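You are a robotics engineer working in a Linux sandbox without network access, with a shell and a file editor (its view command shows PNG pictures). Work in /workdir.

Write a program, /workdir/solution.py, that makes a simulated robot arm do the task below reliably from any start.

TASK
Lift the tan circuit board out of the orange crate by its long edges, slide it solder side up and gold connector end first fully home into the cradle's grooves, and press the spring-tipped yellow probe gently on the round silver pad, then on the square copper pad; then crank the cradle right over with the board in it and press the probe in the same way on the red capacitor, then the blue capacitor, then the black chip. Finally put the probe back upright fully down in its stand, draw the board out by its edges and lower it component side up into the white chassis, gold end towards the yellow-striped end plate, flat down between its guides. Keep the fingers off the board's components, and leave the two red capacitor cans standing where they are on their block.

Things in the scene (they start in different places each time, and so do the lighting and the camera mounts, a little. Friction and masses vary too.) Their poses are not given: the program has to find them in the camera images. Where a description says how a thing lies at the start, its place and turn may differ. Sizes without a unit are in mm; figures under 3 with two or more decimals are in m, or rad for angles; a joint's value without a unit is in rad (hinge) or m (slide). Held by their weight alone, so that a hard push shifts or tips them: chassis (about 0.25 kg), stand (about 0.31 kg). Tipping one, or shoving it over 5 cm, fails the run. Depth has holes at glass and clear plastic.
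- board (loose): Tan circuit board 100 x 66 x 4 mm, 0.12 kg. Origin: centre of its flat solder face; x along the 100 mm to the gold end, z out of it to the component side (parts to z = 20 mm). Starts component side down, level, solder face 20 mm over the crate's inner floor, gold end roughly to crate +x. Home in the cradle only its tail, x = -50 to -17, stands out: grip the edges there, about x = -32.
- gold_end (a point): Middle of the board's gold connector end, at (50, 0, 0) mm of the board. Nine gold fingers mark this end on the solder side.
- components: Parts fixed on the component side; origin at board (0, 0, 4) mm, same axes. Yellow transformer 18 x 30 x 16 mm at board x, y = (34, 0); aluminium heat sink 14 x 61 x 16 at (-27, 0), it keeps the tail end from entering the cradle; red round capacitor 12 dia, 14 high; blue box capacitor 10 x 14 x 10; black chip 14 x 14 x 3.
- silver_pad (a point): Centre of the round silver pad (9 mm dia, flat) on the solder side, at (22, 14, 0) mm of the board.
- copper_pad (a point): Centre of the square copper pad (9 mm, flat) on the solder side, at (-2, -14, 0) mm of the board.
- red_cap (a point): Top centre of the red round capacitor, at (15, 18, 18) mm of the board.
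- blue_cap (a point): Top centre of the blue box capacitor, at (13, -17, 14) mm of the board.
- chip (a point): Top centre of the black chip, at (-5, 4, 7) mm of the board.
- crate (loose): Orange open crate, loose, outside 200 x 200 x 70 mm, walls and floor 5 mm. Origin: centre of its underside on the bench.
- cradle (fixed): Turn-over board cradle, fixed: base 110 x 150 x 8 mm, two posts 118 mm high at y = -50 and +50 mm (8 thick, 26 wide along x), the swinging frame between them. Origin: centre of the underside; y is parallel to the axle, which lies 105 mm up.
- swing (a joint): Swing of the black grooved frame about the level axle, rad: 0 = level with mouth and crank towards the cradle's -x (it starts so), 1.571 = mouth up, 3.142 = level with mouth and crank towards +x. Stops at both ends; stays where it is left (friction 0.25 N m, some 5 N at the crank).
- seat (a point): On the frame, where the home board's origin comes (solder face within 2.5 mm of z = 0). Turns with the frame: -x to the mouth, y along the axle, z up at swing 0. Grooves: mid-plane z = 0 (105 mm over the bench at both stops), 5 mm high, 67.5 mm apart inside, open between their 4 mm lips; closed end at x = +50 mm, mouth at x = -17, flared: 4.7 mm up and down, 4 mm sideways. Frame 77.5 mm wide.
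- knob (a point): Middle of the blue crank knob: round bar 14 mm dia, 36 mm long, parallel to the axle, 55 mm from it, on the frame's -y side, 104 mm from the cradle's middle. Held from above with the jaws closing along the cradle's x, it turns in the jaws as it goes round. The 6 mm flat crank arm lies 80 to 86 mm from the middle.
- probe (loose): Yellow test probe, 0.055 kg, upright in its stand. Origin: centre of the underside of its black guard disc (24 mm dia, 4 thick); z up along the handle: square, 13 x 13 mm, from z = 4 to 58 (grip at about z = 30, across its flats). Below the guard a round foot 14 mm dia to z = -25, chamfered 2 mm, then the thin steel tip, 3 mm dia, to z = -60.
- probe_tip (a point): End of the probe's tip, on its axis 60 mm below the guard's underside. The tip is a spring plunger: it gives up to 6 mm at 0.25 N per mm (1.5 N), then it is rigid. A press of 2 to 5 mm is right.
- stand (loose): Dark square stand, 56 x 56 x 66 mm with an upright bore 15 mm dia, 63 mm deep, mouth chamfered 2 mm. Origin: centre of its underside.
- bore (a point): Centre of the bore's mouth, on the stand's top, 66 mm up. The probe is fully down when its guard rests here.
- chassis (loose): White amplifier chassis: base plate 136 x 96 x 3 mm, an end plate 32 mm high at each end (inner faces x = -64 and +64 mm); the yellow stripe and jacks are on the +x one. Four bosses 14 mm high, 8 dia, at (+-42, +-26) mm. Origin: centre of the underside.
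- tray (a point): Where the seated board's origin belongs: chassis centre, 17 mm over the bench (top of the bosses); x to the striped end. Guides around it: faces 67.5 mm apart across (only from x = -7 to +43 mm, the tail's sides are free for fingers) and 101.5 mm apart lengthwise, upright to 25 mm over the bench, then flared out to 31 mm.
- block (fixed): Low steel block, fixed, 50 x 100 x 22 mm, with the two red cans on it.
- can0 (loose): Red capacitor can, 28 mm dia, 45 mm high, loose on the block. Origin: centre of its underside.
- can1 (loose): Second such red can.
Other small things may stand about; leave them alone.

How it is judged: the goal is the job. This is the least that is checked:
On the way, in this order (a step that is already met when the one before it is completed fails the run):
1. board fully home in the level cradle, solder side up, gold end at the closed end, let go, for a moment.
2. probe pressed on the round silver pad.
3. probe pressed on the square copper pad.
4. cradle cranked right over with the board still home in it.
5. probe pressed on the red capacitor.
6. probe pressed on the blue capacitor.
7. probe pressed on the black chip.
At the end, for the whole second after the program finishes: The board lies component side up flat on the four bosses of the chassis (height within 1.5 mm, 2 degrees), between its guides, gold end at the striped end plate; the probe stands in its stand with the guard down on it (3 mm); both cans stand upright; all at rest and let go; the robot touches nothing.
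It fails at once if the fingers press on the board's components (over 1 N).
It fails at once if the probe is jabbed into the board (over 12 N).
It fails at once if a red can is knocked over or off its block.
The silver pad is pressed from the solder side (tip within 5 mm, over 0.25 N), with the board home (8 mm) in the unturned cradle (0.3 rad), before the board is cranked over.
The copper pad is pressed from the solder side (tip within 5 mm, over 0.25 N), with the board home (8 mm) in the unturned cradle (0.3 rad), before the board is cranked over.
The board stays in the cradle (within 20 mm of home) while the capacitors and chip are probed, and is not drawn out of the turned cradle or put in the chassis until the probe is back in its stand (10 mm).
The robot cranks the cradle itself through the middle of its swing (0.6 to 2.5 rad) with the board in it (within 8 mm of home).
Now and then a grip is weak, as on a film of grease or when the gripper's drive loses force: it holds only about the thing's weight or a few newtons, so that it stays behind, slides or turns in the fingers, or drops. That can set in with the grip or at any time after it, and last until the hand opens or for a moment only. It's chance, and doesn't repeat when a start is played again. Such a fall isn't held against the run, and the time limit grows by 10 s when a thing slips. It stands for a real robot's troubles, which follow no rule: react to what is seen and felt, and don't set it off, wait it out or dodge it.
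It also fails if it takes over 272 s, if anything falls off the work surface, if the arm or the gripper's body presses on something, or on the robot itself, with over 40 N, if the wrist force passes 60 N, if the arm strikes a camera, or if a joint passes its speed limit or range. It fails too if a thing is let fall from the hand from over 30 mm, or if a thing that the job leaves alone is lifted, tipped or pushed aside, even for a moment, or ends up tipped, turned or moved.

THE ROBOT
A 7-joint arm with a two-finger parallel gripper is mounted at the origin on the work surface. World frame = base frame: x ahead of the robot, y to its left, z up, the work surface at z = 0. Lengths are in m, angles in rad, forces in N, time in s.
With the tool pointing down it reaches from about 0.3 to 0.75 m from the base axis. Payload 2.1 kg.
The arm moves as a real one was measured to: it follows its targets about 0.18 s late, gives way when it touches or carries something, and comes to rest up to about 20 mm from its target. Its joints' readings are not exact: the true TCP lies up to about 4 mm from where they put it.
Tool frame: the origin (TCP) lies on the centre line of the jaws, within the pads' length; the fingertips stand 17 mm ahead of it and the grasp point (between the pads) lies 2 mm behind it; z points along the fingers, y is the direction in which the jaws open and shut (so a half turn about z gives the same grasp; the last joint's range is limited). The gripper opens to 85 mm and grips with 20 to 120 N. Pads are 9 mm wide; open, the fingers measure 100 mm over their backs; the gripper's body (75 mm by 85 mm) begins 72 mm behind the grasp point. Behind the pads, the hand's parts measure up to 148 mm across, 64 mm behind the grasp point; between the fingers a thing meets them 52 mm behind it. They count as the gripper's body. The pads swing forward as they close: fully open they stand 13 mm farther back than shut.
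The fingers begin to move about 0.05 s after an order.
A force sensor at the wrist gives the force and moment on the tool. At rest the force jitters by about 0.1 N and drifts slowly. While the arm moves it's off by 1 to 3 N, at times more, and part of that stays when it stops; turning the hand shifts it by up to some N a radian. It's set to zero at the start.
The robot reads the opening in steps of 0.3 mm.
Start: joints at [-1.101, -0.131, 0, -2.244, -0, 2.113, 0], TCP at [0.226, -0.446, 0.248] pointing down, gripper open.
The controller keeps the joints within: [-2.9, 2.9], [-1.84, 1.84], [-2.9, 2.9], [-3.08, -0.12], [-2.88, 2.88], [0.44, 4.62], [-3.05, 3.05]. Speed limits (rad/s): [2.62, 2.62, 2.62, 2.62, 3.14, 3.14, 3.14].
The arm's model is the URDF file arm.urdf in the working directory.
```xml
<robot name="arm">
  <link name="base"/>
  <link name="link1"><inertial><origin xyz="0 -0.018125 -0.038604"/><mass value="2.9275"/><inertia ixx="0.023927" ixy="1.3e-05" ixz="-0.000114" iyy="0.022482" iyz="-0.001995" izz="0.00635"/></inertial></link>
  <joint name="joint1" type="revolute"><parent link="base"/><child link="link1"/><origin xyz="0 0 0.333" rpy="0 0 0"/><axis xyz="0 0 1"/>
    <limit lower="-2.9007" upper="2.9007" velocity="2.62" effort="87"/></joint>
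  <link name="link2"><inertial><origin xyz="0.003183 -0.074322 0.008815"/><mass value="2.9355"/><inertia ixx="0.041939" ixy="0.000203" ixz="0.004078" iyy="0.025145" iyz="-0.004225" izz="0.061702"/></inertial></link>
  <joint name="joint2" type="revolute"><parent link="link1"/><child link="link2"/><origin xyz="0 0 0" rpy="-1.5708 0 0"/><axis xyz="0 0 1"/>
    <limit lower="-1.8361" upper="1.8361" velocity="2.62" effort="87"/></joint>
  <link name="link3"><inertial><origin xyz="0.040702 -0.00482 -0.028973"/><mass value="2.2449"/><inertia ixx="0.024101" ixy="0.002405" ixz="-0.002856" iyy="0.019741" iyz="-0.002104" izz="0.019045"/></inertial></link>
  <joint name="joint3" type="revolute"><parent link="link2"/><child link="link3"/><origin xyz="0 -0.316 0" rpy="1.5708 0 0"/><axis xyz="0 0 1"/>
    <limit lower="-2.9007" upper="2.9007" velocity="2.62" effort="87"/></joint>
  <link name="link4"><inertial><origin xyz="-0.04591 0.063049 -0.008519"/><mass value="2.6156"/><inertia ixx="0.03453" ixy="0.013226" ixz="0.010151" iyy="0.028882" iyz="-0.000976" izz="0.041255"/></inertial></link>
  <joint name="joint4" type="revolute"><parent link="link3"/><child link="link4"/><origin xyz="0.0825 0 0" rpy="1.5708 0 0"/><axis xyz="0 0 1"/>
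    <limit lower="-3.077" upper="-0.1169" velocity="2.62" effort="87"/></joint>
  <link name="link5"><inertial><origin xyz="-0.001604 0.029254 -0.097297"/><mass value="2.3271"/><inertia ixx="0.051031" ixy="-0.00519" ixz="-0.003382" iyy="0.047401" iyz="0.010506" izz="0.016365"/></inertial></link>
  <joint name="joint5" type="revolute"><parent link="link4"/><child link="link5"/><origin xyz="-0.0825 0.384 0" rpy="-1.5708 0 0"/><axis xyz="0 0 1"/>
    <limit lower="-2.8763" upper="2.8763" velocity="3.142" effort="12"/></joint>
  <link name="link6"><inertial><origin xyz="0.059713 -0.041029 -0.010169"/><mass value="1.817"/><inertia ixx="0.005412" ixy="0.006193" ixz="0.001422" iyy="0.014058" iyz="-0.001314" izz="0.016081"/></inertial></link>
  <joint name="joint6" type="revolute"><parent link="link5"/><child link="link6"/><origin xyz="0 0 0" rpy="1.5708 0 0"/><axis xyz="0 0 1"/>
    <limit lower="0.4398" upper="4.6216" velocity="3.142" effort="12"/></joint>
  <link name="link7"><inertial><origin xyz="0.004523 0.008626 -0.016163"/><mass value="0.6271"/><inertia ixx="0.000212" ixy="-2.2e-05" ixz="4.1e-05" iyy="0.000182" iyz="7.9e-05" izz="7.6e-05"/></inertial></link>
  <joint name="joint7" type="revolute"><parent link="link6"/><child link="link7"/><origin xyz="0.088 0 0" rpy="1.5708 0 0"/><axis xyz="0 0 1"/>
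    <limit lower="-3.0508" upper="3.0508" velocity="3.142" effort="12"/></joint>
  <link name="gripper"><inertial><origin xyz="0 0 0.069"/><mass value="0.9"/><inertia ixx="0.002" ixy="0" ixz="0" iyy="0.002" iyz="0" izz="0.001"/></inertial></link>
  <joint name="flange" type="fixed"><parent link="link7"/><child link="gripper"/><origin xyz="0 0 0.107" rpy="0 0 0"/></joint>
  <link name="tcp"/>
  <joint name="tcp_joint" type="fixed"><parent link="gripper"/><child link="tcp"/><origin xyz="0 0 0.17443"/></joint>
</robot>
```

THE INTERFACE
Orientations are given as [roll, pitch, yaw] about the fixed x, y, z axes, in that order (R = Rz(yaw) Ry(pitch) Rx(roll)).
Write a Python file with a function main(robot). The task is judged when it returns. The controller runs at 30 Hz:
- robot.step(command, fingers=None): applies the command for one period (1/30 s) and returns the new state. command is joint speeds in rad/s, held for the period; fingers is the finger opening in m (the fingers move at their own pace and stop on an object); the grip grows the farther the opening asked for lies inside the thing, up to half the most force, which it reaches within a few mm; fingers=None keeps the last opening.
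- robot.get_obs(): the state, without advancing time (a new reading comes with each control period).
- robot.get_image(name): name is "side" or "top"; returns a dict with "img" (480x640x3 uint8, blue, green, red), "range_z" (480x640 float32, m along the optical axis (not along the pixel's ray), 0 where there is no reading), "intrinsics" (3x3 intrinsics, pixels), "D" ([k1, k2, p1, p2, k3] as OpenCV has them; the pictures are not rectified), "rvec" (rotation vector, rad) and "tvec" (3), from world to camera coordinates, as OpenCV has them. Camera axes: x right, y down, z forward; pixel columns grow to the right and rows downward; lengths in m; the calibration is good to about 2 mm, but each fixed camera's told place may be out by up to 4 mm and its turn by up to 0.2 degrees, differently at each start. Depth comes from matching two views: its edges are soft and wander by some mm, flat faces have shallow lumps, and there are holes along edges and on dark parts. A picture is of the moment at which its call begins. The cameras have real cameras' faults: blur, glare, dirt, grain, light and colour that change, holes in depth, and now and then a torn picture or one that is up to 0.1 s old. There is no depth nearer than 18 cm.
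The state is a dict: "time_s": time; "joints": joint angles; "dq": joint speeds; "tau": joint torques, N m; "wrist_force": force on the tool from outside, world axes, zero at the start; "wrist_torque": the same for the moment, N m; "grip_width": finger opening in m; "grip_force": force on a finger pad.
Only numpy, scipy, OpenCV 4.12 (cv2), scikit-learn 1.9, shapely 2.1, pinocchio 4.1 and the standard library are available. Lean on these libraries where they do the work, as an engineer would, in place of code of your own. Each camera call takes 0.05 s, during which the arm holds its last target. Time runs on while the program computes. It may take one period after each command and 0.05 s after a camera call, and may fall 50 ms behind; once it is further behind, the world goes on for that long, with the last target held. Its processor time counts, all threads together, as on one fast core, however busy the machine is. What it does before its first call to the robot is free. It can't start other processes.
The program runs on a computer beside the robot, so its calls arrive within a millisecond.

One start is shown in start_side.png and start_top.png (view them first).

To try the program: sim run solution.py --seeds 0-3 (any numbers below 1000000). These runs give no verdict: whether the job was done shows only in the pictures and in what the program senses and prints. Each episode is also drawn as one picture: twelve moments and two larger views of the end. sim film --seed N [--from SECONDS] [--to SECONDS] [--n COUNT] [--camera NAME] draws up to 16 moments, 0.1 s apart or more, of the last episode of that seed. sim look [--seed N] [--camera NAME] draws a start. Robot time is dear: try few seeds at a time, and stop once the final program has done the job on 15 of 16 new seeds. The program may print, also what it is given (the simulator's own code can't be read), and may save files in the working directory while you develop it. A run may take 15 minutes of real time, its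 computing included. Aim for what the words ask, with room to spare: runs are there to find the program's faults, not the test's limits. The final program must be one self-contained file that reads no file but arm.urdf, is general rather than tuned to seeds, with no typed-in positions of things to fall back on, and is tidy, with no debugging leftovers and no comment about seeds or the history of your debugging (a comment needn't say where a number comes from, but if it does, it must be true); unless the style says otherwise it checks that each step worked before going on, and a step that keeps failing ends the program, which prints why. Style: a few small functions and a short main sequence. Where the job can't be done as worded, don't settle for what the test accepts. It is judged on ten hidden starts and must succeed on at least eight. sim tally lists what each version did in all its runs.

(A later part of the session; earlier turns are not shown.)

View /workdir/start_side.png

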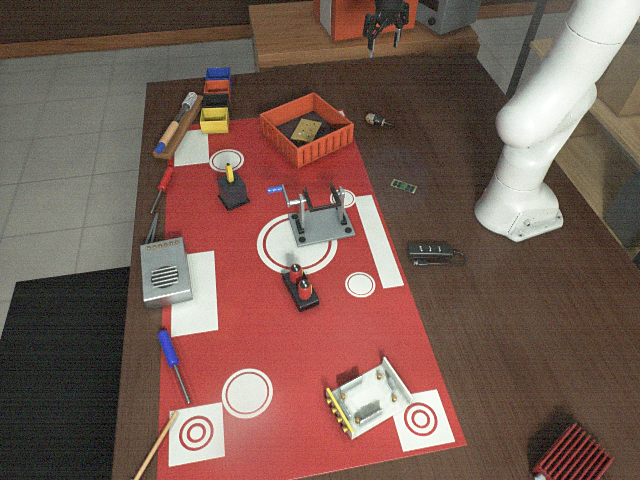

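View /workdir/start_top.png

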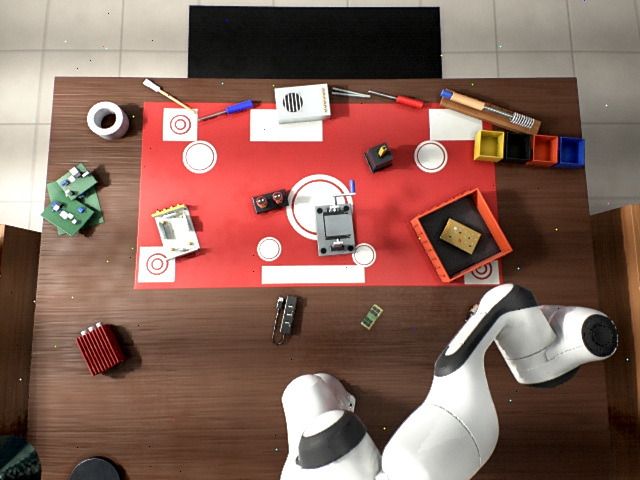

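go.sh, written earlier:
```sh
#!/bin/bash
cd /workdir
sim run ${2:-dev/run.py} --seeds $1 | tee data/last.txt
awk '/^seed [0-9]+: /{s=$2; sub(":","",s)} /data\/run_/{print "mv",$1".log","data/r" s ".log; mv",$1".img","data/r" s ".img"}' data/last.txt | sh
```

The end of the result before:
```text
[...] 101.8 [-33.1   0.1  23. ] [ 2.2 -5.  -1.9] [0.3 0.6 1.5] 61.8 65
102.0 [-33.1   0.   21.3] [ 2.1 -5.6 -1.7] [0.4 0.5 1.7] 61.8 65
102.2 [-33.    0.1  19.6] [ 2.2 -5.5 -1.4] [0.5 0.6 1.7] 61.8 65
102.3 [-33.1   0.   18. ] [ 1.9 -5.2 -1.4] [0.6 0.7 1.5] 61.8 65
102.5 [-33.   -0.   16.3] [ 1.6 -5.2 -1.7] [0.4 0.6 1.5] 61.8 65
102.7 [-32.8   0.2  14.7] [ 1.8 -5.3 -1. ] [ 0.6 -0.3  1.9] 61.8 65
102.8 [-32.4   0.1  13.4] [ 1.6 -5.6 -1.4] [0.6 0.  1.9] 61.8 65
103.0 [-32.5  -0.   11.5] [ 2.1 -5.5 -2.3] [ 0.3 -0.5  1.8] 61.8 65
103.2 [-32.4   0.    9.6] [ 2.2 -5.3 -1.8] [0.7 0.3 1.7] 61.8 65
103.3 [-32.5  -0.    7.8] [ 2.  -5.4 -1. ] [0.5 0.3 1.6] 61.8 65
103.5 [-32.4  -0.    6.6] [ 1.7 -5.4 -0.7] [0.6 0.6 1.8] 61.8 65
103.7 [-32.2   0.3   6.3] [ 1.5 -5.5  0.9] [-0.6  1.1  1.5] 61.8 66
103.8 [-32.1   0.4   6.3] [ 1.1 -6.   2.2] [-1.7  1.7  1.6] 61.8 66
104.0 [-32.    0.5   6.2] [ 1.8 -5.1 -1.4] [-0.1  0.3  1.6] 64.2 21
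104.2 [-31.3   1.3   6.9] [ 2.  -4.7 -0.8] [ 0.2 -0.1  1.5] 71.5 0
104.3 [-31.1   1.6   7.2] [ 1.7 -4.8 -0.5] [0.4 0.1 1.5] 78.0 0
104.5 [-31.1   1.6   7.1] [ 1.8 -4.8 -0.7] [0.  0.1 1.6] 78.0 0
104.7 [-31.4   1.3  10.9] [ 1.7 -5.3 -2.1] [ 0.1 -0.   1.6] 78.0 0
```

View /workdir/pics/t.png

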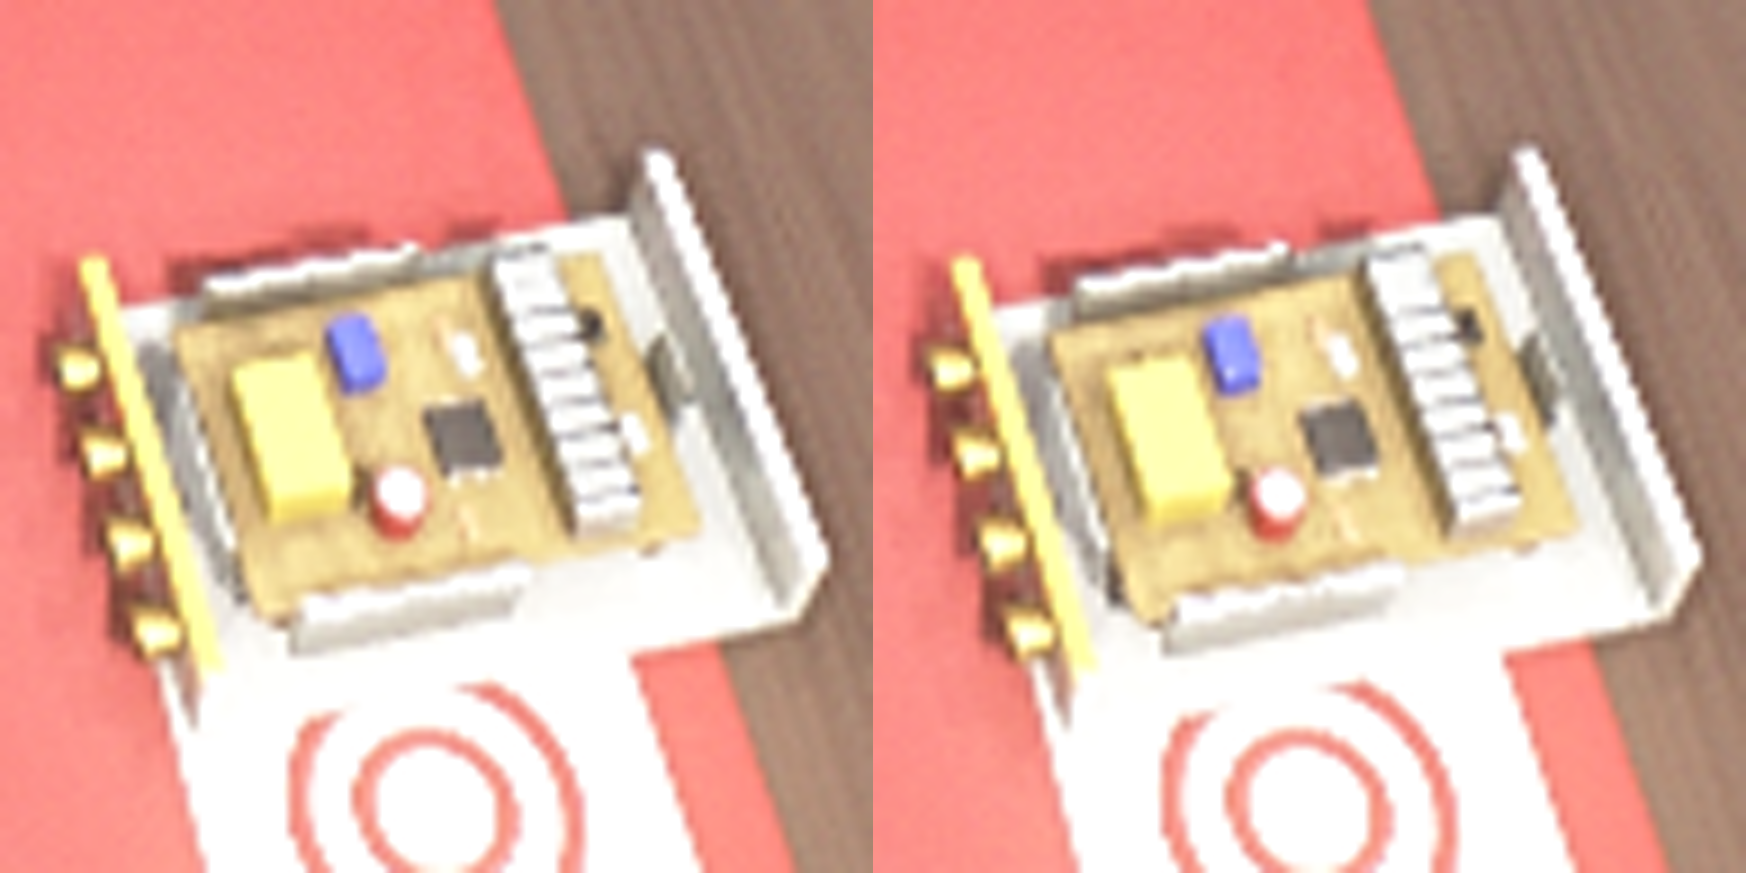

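```bash
cd /workdir && cat > dev/t3.py <<'E'
import sys; sys.path.insert(0,'dev'); from ov import *
for seed in map(int,sys.argv[1:]):
    V,sc=looks(seed); W=[v for v in V if v.l['by']=='look_twice' and v.l['t']>(70 if seed==105 else 110 if seed==17 else 135)]
    for i in range(0,len(W),2):
        view=W[i+1]; out=[]
        for fake in (0,6):
            tray=moved(sc.tray(),[0,0,-fake*MM]); right=view.T[0,:3]
            place=lambda x: moved(tray,x[0]*UP+x[1]*right)
            rough=search([view],COMPONENT_SIDE,place,np.arange(-4,17)*MM,np.arange(-6,7)*MM)
            x=fit(lambda x:[(view,COMPONENT_SIDE,place(x))],rough,np.full(2,.01))
            out.append(x*1e3)
        print(seed,round(view.l['t']),*out,board_shows(view,sc.tray()))
E
OMP_NUM_THREADS=1 python dev/t3.py 105 6 7 8 9 12 13 14 15 16 17
```

```text
105 82 [ 1.1 -1.9] [ 7.1 -1.9] True
105 83 [ 1.1 -1.9] [ 7.1 -1.9] True
105 112 [ 0.4 -0.9] [ 6.4 -0.9] True
6 141 [ 0.4 -0.6] [ 6.4 -0.6] True
7 147 [ 0.2 -0.9] [ 6.2 -0.9] True
8 141 [ 1.6 -1.3] [ 7.6 -1.3] True
8 142 [ 1.7 -1.3] [ 7.7 -1.3] True
8 173 [-0.7 -1.5] [ 5.3 -1.5] True
8 192 [13.3 -4.1] [ 8.  -2.1] False
9 144 [-0.7  0.4] [5.3 0.4] True
12 141 [-0.9 -1.1] [ 5.1 -1.1] True
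13 146 [-0.2 -0.1] [ 5.8 -0.1] True
14 143 [ 1.  -0.3] [ 7.  -0.3] True
15 179 [ 0.7 -0.4] [ 6.7 -0.4] True
16 165 [-1.1 -0.3] [ 4.9 -0.3] True
17 116 [-0.7 -1.1] [ 5.3 -1.1] True
```

```bash
cd /workdir && cat > /tmp/e.py <<'E'
import sys,re; sys.path.insert(0,'dev'); from ed import Ed
e=Ed()
e.between('''        views = self.look_twice()
        near = locate(views, COMPONENT_SIDE''','''    def probe_in_stand''','''        _, side = views = self.look_twice()

        def place(x):
            return moved(self.tray(), x[0] * UP + x[1] * side.T[0, :3])

        rough = search([side], COMPONENT_SIDE, place, np.arange(-4, 17) * MM, np.arange(-6, 7) * MM)
        height, _ = fit(lambda x: [(side, COMPONENT_SIDE, place(x))], rough, np.full(2, 0.01))
        return height < 3.5 * MM and any(board_shows(view, self.tray()) for view in views)

''')
e.save()
E
python /tmp/e.py; cat dev/sc.py | head -30
```

```text
import sys; sys.path.insert(0,'.'); sys.path.insert(0,'dev')
import solution as S, numpy as np, time
from ld import shots
class R:
    def __init__(s,i): s.d=shots(i); s.k=0
    def get_image(s,n): s.k+=1; return s.d[n][s.k%len(s.d[n])]
if __name__=='__main__':
  for i in range(32):
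    sc=S.Scene(R(i)); B=sc.board; C=sc.chassis; t=time.time(); print(i,sc.probe_in_stand(),end=" "); sc.find_board(); sc.find_swing(); print("    ",np.round(S.pin.log6(S.pin.SE3(S.inv(B)@sc.board)).vector*[1e3,1e3,1e3,57,57,57],1),np.round((sc.chassis-C)[:2,3]*1e3,1),round(sc.swing,2),round(time.time()-t,1)); sc.swing=0
```

```bash
cd /workdir && cat > dev/t5.py <<'E'
import sys; sys.path.insert(0,'dev'); from sc import *
from solution import *
for i in range(32):
    sc=S.Scene(R(i)); v=sc.look(); p=apply(sc.tray(),np.vstack(COMPONENT_SIDE)); print(i,round(v.hidden(p).mean(),2),v.project(sc.tray()[:3,3]).round(),sc.board_in_tray(),end=' | ')
E
OMP_NUM_THREADS=1 python dev/t5.py; OMP_NUM_THREADS=1 python - <<'E'
import sys; sys.path.insert(0,'/workdir/dev'); import os; os.chdir('/workdir')
from ih import *
for seed in (105,8,12,16):
    V,sc=looks(seed); W=[v for v in V if v.l['by']=='look_twice' and v.l['t']>(70 if seed==105 else 135)][:2]
    sc.look_twice=lambda:W; print(seed,sc.board_in_tray())
E
```

```text
0 0.0 [395. 408.] False | 1 0.0 [330. 139.] False | 2 0.0 [344. 353.] False | 3 0.0 [284. 146.] False | 4 0.0 [381. 322.] False | 5 0.27 [284. 148.] False | 6 0.0 [303. 414.] False | 7 0.0 [281. 160.] False | 8 0.0 [383. 353.] False | 9 0.0 [308. 140.] False | 10 0.0 [341. 312.] False | 11 0.0 [396. 312.] False | 12 0.0 [331. 158.] False | 13 0.0 [345. 174.] False | 14 0.0 [346. 174.] False | 15 0.0 [380. 329.] False | 16 0.0 [306. 165.] False | 17 0.0 [366. 374.] False | 18 0.0 [346. 162.] False | 19 0.0 [304. 136.] False | 20 0.0 [340. 137.] False | 21 0.0 [451. 430.] False | 22 0.0 [332. 130.] False | 23 0.0 [334. 302.] False | 24 0.0 [349. 128.] False | 25 0.0 [418. 329.] False | 26 0.0 [387. 382.] False | 27 0.0 [322. 152.] False | 28 0.0 [316. 390.] True | 29 0.0 [387. 334.] False | 30 0.0 [416. 402.] False | 31 0.0 [331. 142.] False | 105 True
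8 True
12 True
16 True
```

```bash
cd /workdir && sed -i 's/    if arm.position()\[2\] > hand\[2, 3\] + 4.5 \* MM:/    if arm.empty() or arm.position()[2] > hand[2, 3] + 4.5 * MM:/' solution.py && grep -n "4.5 \* MM" solution.py && sim run solution.py --seeds 108-111 | cut -c1-170
```

```text
401:        if gap is None or gap > 4.5 * MM:
961:    if arm.empty() or arm.position()[2] > hand[2, 3] + 4.5 * MM:
1033:    return slid(x) if x[0] > 4.5 * MM or abs(x[1]) > 0.07 else arm.held
seed 108: ran (149.74 s, 1.36 s of it while the program computed)
  peaks (forces smoothed over 0.04 s; joint_speed as a share of its limit): {'wrist_N': 15.31, 'joint_speed': 0.63}
  printed:
    Pushed the board home
    Pressed the silver pad with 0.7 N
    Pressed the copper pad with 1.0 N
    Cranked the cradle over
    Pressed the red capacitor with 0.6 N
    Pressed the blue capacitor with 0.6 N
    Pressed the chip with 0.4 N
    Done: the board is tested and lies in the chassis
seed 109: ran (153.24 s, 1.26 s of it while the program computed)
  peaks (forces smoothed over 0.04 s; joint_speed as a share of its limit): {'wrist_N': 15.52, 'joint_speed': 0.64}
  printed:
    Pushed the board home
    Pressed the silver pad with 1.0 N
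    Pressed the copper pad with 0.8 N
    Cranked the cradle over
    Pressed the red capacitor with 0.8 N
    Pressed the blue capacitor with 0.7 N
    Pressed the chip with 0.9 N
    Done: the board is tested and lies in the chassis
seed 110: ran (159.77 s, 12.7 s of it while the program computed)
  peaks (forces smoothed over 0.04 s; joint_speed as a share of its limit): {'wrist_N': 7.85, 'joint_speed': 0.78}
  printed:
    Again: the grip is weak
    Again: the board moved in the fingers
    Again: the board missed the grooves
    Again: the board moved in the fingers
    Again: the board moved in the fingers
    Stopped: the board keeps slipping
seed 111: ran (157.8 s, 1.45 s of it while the program computed)
  peaks (forces smoothed over 0.04 s; joint_speed as a share of its limit): {'wrist_N': 15.09, 'joint_speed': 0.64}
  printed:
    Again: the grip is weak
    Pushed the board home
    Pressed the silver pad with 1.0 N
    Pressed the copper pad with 0.5 N
    Cranked the cradle over
    Pressed the red capacitor with 0.5 N
    Pressed the blue capacitor with 0.5 N
    Pressed the chip with 0.7 N
    Done: the board is tested and lies in the chassis
seed 108 drawn, picture: /workdir/pics/film_75_108.png
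seed 109 drawn, picture: /workdir/pics/film_75_109.png
seed 110 drawn, picture: /workdir/pics/film_75_110.png
seed 111 drawn, picture: /workdir/pics/film_75_111.png
4 run
```

```bash
cd /workdir && cat > dev/f5.py <<'E'
import sys; sys.dont_write_bytecode=True; sys.path.insert(0,'/workdir/dev')
import run; S=run.S
run.FAULTS+=[('probe',1,0,None,0),('lay_down',1,0,None,0)]
main=run.main
E
cp pics/film_75_110.png pics/keep110.png; dev/go.sh 110 dev/f5.py | cut -c1-150
```

View /workdir/pics/film_75_110.png

```text
seed 110: ran (40.28 s, 1.34 s of it while the program computed)
  peaks (forces smoothed over 0.04 s; joint_speed as a share of its limit): {'wrist_N': 8.28, 'joint_speed': 0.54}
  printed:
      38.8 Pushed the board home
    data/run_2730212
seed 110 drawn, picture: /workdir/pics/film_76_110.png
1 run
```

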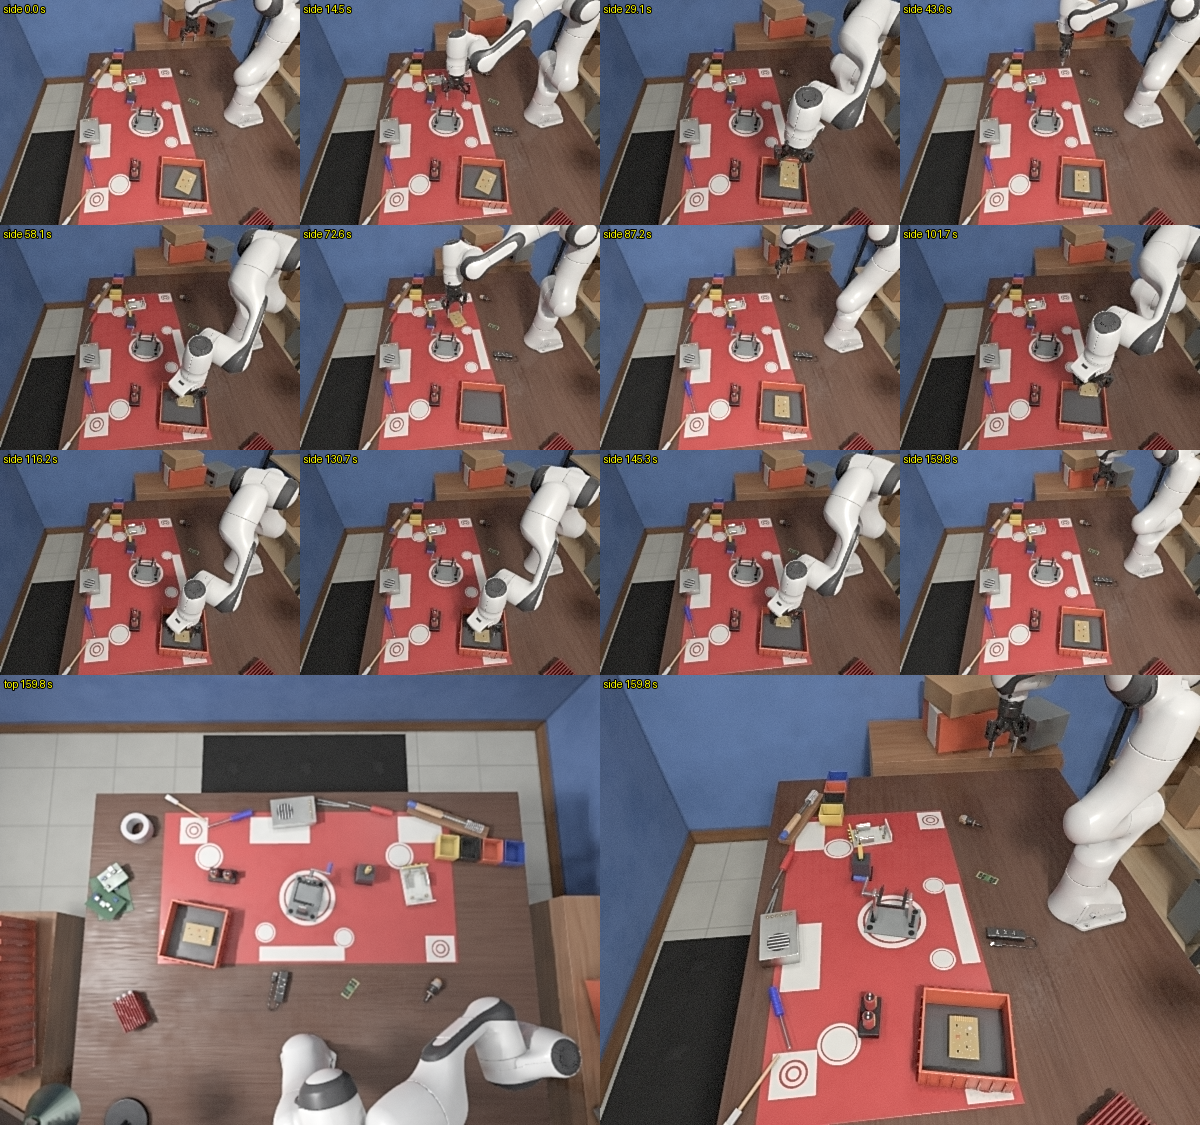

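```bash
cd /workdir && python - <<'E'
import cv2,numpy as np
im=cv2.imread('pics/keep110.png'); o=[]
for k,(x,y) in [(0,(185,182)),(2,(188,170)),(3,(183,182)),(4,(185,168)),(5,(156,88)),(6,(183,182)),(7,(188,160)),(8,(183,178)),(9,(183,178)),(11,(183,182))]:
    X,Y=(k%4)*300+x,(k//4)*225+y; o.append(cv2.resize(im[Y-30:Y+30,X-30:X+30],None,fx=6,fy=6,interpolation=cv2.INTER_CUBIC))
cv2.imwrite('pics/t.png',np.vstack([np.hstack(o[:5]),np.hstack(o[5:])]))
E
cat > dev/f5.py <<'E'
import sys; sys.dont_write_bytecode=True; sys.path.insert(0,'/workdir/dev')
import run; S=run.S
run.FAULTS+=[('probe',1,0,None,0),('lay_down',2,0,None,0),('carry_board',1,.5,3,99)]
_f=S.Scene.find_board
def f(s): _f(s); print(S.np.round(s.board[:3,3]*1e3),S.np.round(S.np.degrees(S.pin.rpy.matrixToRpy(s.board[:3,:3].copy()))))
S.Scene.find_board=f
main=run.main
E
dev/go.sh 110 dev/f5.py | cut -c1-150
```

View /workdir/pics/t.png

```text
seed 110: ran (62.28 s, 4.22 s of it while the program computed)
  peaks (forces smoothed over 0.04 s; joint_speed as a share of its limit): {'wrist_N': 3.67, 'joint_speed': 0.78}
  printed:
      23.1 fault armed carry_board
      27.7 Again: the board moved in the fingers
      36.7 fault off
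    [404. 389.  25.] [ 180.    0. -101.]
      60.8 Again: the board moved in the fingers
    WEAK 23.7-33.7 force 3.0
    data/run_2730212
seed 110 drawn, picture: /workdir/pics/film_77_110.png
1 run
```

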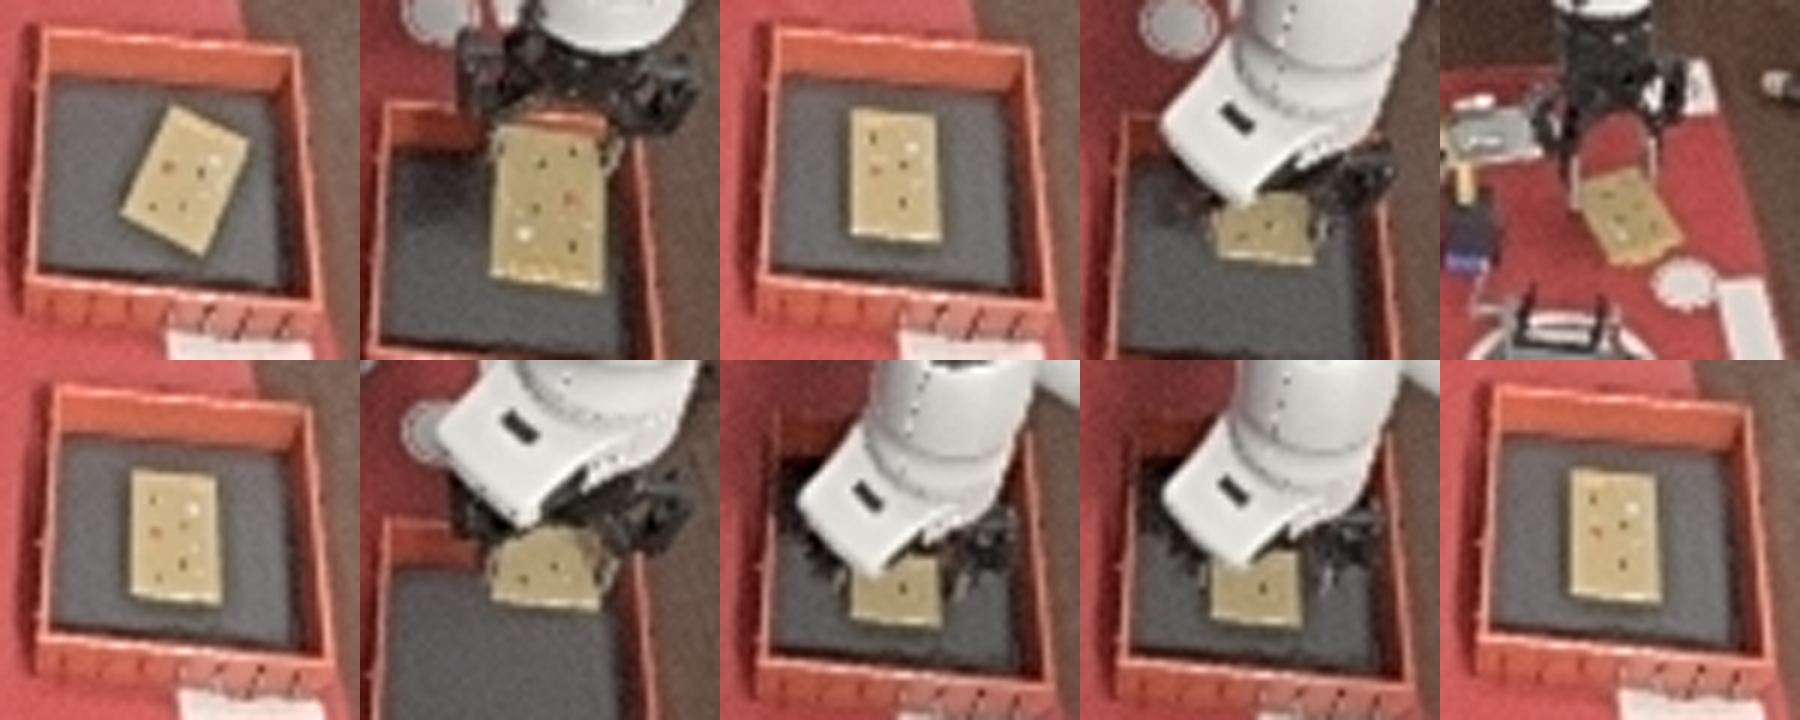

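```bash
cd /workdir && cat > dev/t6.py <<'E'
import sys; sys.path.insert(0,'dev'); from ov import *
ims=[]
for seed in map(int,sys.argv[1:]):
    V,sc=looks(seed)
    for v in V:
        H=v.l['hand']
        if v.l['by']=='see_held_board':
            t=v.l['t']; up=(t<(110 if seed not in(17,105) else 55))
            held=pose(0,0,4.2*MM)@(pose(33*MM,0,-2*MM) if up else pose(33*MM,0,2*MM,roll=np.pi))
            held=max([held,pose(yaw=np.pi)@held],key=lambda T:tan_share(v,H@T,range(-10,46,5),2))
            parts=board_shape(H@held)
            def slid(along,tilt,lower=0.,across=0.): return H@pose(along,across,lower,pitch=tilt)@held
            rough=search([v],parts,lambda x:slid(*x),np.arange(-14,15,2)*MM,np.radians(np.arange(-14,15,2)))
            o=[]
            for st in ([0,0],rough):
                x=fit(lambda x:[(v,parts,slid(*x))],[*st,0,0],np.array([.003,.05,.001,.002]))
                T=slid(*x)
                o.append((x*[1e3,57.3,1e3,1e3],round(float(edge_scores([v],parts,T[None])[0]),2),round(tan_share(v,T,range(-10,46,5),2),2)))
            print(seed,round(t),*o[0],'|',*o[1])
            ims.append(draw(v,[(parts,slid(0,0))],slid(0,0)[:3,3],6,60))
cv2.imwrite('pics/t.png',np.hstack(ims[:3]))
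E
OMP_NUM_THREADS=1 python dev/t6.py 110; python dev/pl.py 110 44 62
```

View /workdir/pics/t.png

```text
110 28 [ 2.2  0.7 -0.6  0.1] 4.1 0.03 | [ 4.9 -8.3 -0.4  0.5] 4.64 0.02
110 61 [ 3.8 -0.6 -0.8  3. ] 8.9 0.98 | [ -1.1 -10.9   4.3   2.7] 8.24 0.98
```

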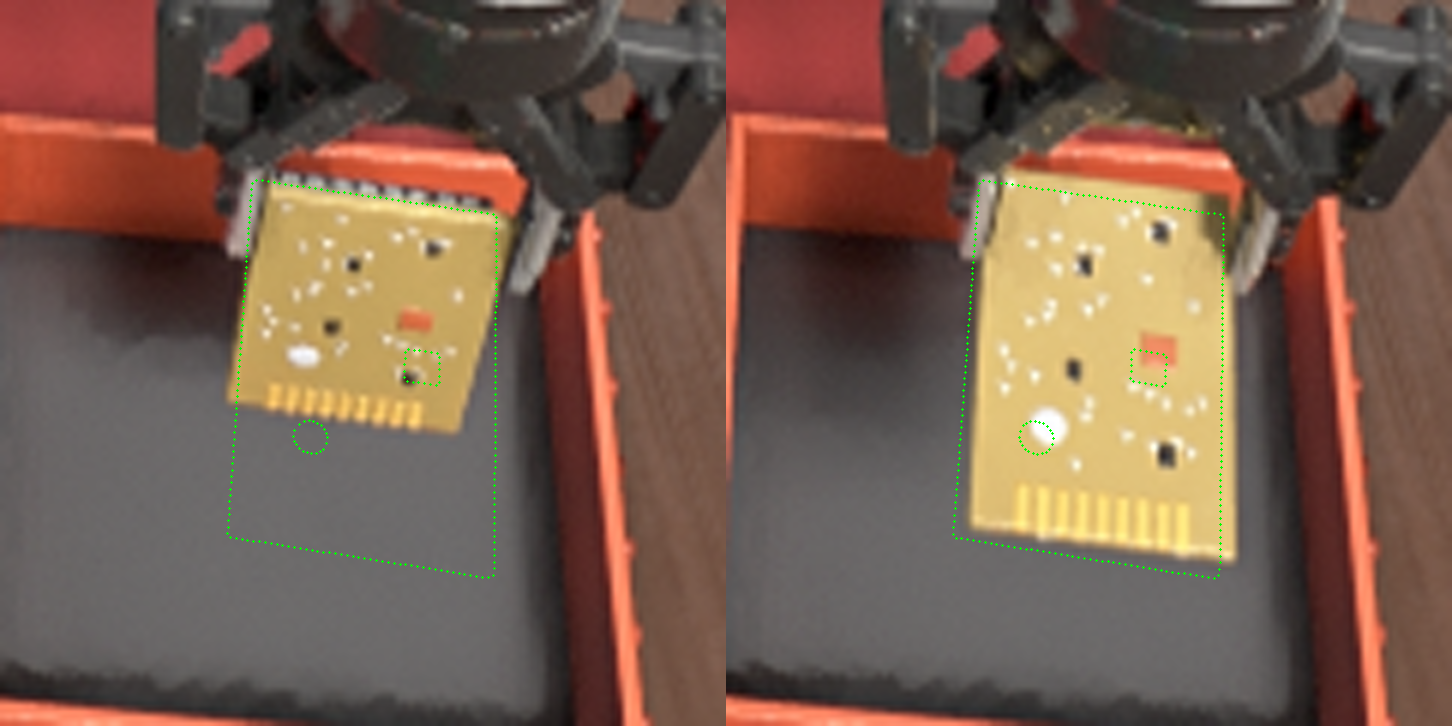

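```bash
cd /workdir && cat > /tmp/e.py <<'E'
import sys,re; sys.path.insert(0,'dev'); from ed import Ed
e=Ed()
e.between('def see_held_board','def crate_places','''def check_held_board(arm, scene):
    """Make sure that the board neither hangs from the fingers nor is gone; returns the view that shows it."""
    arm.settle()
    view = scene.look()
    if arm.empty() or not board_shows(view, arm.pose() @ arm.held):
        raise Slipped("the board moved in the fingers")
    return view


def see_held_board(arm, scene):
    """The board's pose in the hand, corrected for a small slide or droop that the side camera clearly sees."""
    view, hand = check_held_board(arm, scene), arm.pose()
    parts = board_shape(hand @ arm.held)

    def slid(along, tilt, across=0.0, lower=0.0):
        return pose(along, across, lower, pitch=tilt) @ arm.held

    def fitted(tilts):
        shifts = np.arange(-12, 13, 2) * MM
        rough = search([view], parts, lambda x: hand @ slid(*x), shifts, np.radians(tilts), shifts[4:-4])
        spread = np.array([0.003, 0.05 if any(tilts) else 0.001, 0.002, 0.001])
        x = fit(lambda x: [(view, parts, hand @ slid(*x))], [*rough, 0], spread)
        return x[:2], edge_scores([view], parts, (hand @ slid(*x))[None])[0]

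    (level, level_score), (tilted, tilted_score) = fitted([0]), fitted(range(-24, 25, 3))
    along, tilt = tilted if tilted_score > CLEARLY * level_score and abs(tilted[1]) > 0.06 else level
    if abs(along) > 10 * MM or abs(tilt) > 0.14:
        raise Slipped("the board moved in the fingers")
    return slid(along - np.clip(along, -2 * MM, 2 * MM), tilt)


def carry_board(arm, scene, target):
    """Bring the board above a target pose, checking it before and after; returns the hand pose that puts it there."""
    hand = target @ inv(arm.held)
    arm.over(moved(hand, arm.goal[:3] - hand[:3, 3]))
    check_held_board(arm, scene)
    arm.over(hand)
    return target @ inv(see_held_board(arm, scene))


''')
e.save()
E
python /tmp/e.py; cat > dev/t6.py <<'E'
import sys; sys.path.insert(0,'dev'); from ov import *
import inspect,time,types
src=inspect.getsource(S.see_held_board).replace('    along, tilt = tilted if','    print(level*[1e3,57.3],round(level_score,2),tilted*[1e3,57.3],round(tilted_score,2),end=" ")\n    along, tilt = tilted if')
exec(src,vars(S))
for seed in map(int,sys.argv[1:]):
    V,sc=looks(seed)
    for v in V:
        H=v.l['hand']
        if v.l['by'] in('see_held_board','check_held_board'):
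            t=v.l['t']; up=(t<(110 if seed not in(17,105) else 55))
            held=pose(0,0,(4.2 if not(seed==17 and t>90) else 11.9)*MM)@(pose(33*MM,0,-2*MM) if up else pose(33*MM,0,2*MM,roll=np.pi))
            held=max([held,pose(yaw=np.pi)@held],key=lambda T:tan_share(v,H@T,range(-10,46,5),2))
            arm=types.SimpleNamespace(settle=lambda:0,empty=lambda:False,pose=lambda:H,held=held); sc.look=lambda:v
            print(seed,round(t),round(tan_share(v,H@held,range(-10,46,5),2),2),end=' '); t0=time.time()
            try: T=S.see_held_board(arm,sc)@inv(held); print('->',round(T[0,3]*1e3,1),round(57.3*T[0,2],1),round(time.time()-t0,2))
            except Slipped: print('SLIP')
E
OMP_NUM_THREADS=1 python dev/t6.py 110 6 7 8 9 12 13 14 15 16 17 104 105
```

```text
110 28 0.04 SLIP
110 61 0.92 [2.6 0. ] 9.1 [4.4 1.2] 9.11 -> 0.6 0.0 0.05
6 26 0.96 [-2.9  0. ] 8.02 [-1.5  1.2] 8.31 -> -0.9 0.0 0.03
6 128 0.83 [2.3 0. ] 6.26 [2.3 1.7] 6.34 -> 0.3 0.0 0.06
7 27 0.98 [ 4.2 -0. ] 7.94 [ 1.8 -1.2] 8.11 -> 2.2 -0.0 0.03
7 138 0.81 [ 2.4 -0. ] 9.11 [ 2.2 -0.6] 9.17 -> 0.4 -0.0 0.04
8 27 0.96 [ 1.9 -0. ] 8.26 [ 0.4 -1. ] 8.35 -> 0.0 -0.0 0.03
8 130 0.83 [-0.7 -0.2] 8.99 [-0.9 -2.2] 9.19 -> 0.0 -0.2 0.05
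8 187 0.55 [ 0.5 -0. ] 6.23 [-12.7  -5. ] 6.62 SLIP
9 31 0.97 [-1.2  0. ] 8.08 [1.1 1.3] 8.27 -> 0.0 0.0 0.03
9 135 0.65 [-2.5  0. ] 8.58 [-2.3  0.4] 8.58 -> -0.5 0.0 0.04
12 26 0.98 [ 4.4 -0.1] 7.94 [ 0.3 -2.3] 8.19 -> 2.4 -0.1 0.04
12 28 0.99 [ 1.9 -0.2] 7.81 [-0.4 -1.6] 8.04 -> 0.0 -0.2 0.03
12 130 0.79 [-1.4 -0. ] 8.34 [-1.2 -1.7] 8.48 -> 0.0 -0.0 0.05
12 132 0.77 [-0. -0.] 8.0 [ 0.2 -1.3] 8.0 -> 0.0 -0.0 0.04
13 29 0.98 [-1.7  0. ] 8.56 [0.8 1.5] 8.67 -> 0.0 0.0 0.04
13 32 0.99 [0.6 0. ] 7.46 [1.9 1.5] 7.6 -> 0.0 0.0 0.03
13 135 0.64 [-1.2 -0. ] 7.29 [-1.1 -0.7] 7.31 -> 0.0 -0.0 0.04
13 137 0.74 [-0. -0.] 8.17 [ 0.  -0.1] 8.14 -> 0.0 -0.0 0.04
14 27 0.98 [-6.4  0.1] 9.35 [-2.9  2.2] 9.41 -> -4.4 0.1 0.04
14 29 0.98 [-2.   0.1] 8.52 [1.2 1.6] 8.87 -> 0.0 0.1 0.03
14 132 0.74 [-0.2 -0. ] 8.46 [-0.4 -1. ] 8.48 -> 0.0 -0.0 0.05
14 135 0.76 [0.2 0. ] 9.17 [0.2 0. ] 9.17 -> 0.0 0.0 0.04
15 26 0.95 [-0.7 -0. ] 8.41 [-1.2 -0.5] 8.39 -> 0.0 -0.0 0.03
15 28 0.9 [ 9.2 -0. ] 6.77 [-1.7 -9.1] 8.24 SLIP
15 61 0.93 [ 0.6 -0. ] 8.09 [ 0.4 -0.4] 8.07 -> 0.0 -0.0 0.03
15 63 0.95 [-0.6  0. ] 7.96 [-0.5  0.2] 7.96 -> 0.0 0.0 0.03
15 166 0.81 [-0.9 -0. ] 7.02 [-0.9 -1.7] 7.16 -> 0.0 -0.0 0.05
15 168 0.83 [-1.  -0.1] 8.28 [-1.2 -2.1] 8.49 -> 0.0 -0.1 0.06
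16 27 0.98 [ 3.4 -0. ] 8.02 [ 1.3 -2.3] 8.03 -> 1.4 -0.0 0.04
16 29 0.97 [ 1. -0.] 7.5 [-0.2 -1.4] 7.51 -> 0.0 -0.0 0.03
16 153 0.8 [-1. -0.] 8.27 [-1.2 -1.8] 8.48 -> 0.0 -0.0 0.05
16 156 0.76 [ 0.1 -0. ] 8.66 [-0.  -0.4] 8.7 -> 0.0 -0.0 0.05
17 25 0.95 [ 0.8 -0.1] 7.57 [-1.4 -1.4] 7.86 -> 0.0 -0.1 0.03
17 27 0.98 [-0.3 -0.1] 7.66 [-1.7 -1.4] 7.88 -> 0.0 -0.1 0.03
17 65 0.04 SLIP
17 96 0.68 [-2.5  0.1] 7.53 [-2.6  4.9] 8.67 -> -0.6 4.9 0.04
17 103 0.82 [-0.3  3.7] 7.44 [-0.3  6.5] 7.65 -> 0.0 3.7 0.06
104 28 0.93 [-4.2  0. ] 9.56 [-3.  1.] 9.73 -> -2.2 0.0 0.03
104 30 0.93 [-5.1  0. ] 9.05 [-3.3  1.4] 9.24 -> -3.1 0.0 0.03
105 26 0.89 [-3.   0.1] 8.46 [-1.5  1.3] 8.78 -> -1.0 0.1 0.03
105 29 0.95 [-2.7  0.1] 8.24 [2.3 2. ] 8.39 -> -0.7 0.1 0.03
105 66 0.83 [1.3 0. ] 8.14 [1.4 1.8] 8.23 -> 0.0 0.0 0.05
105 69 0.83 [4.7 0. ] 8.23 [4.5 0.9] 8.2 -> 2.7 0.0 0.06
105 98 0.84 [3.1 0.1] 8.05 [2.8 2.6] 8.04 -> 1.1 0.1 0.06
105 99 0.82 [3.1 0.1] 8.11 [3.1 2.3] 8.2 -> 1.1 0.1 0.06
```

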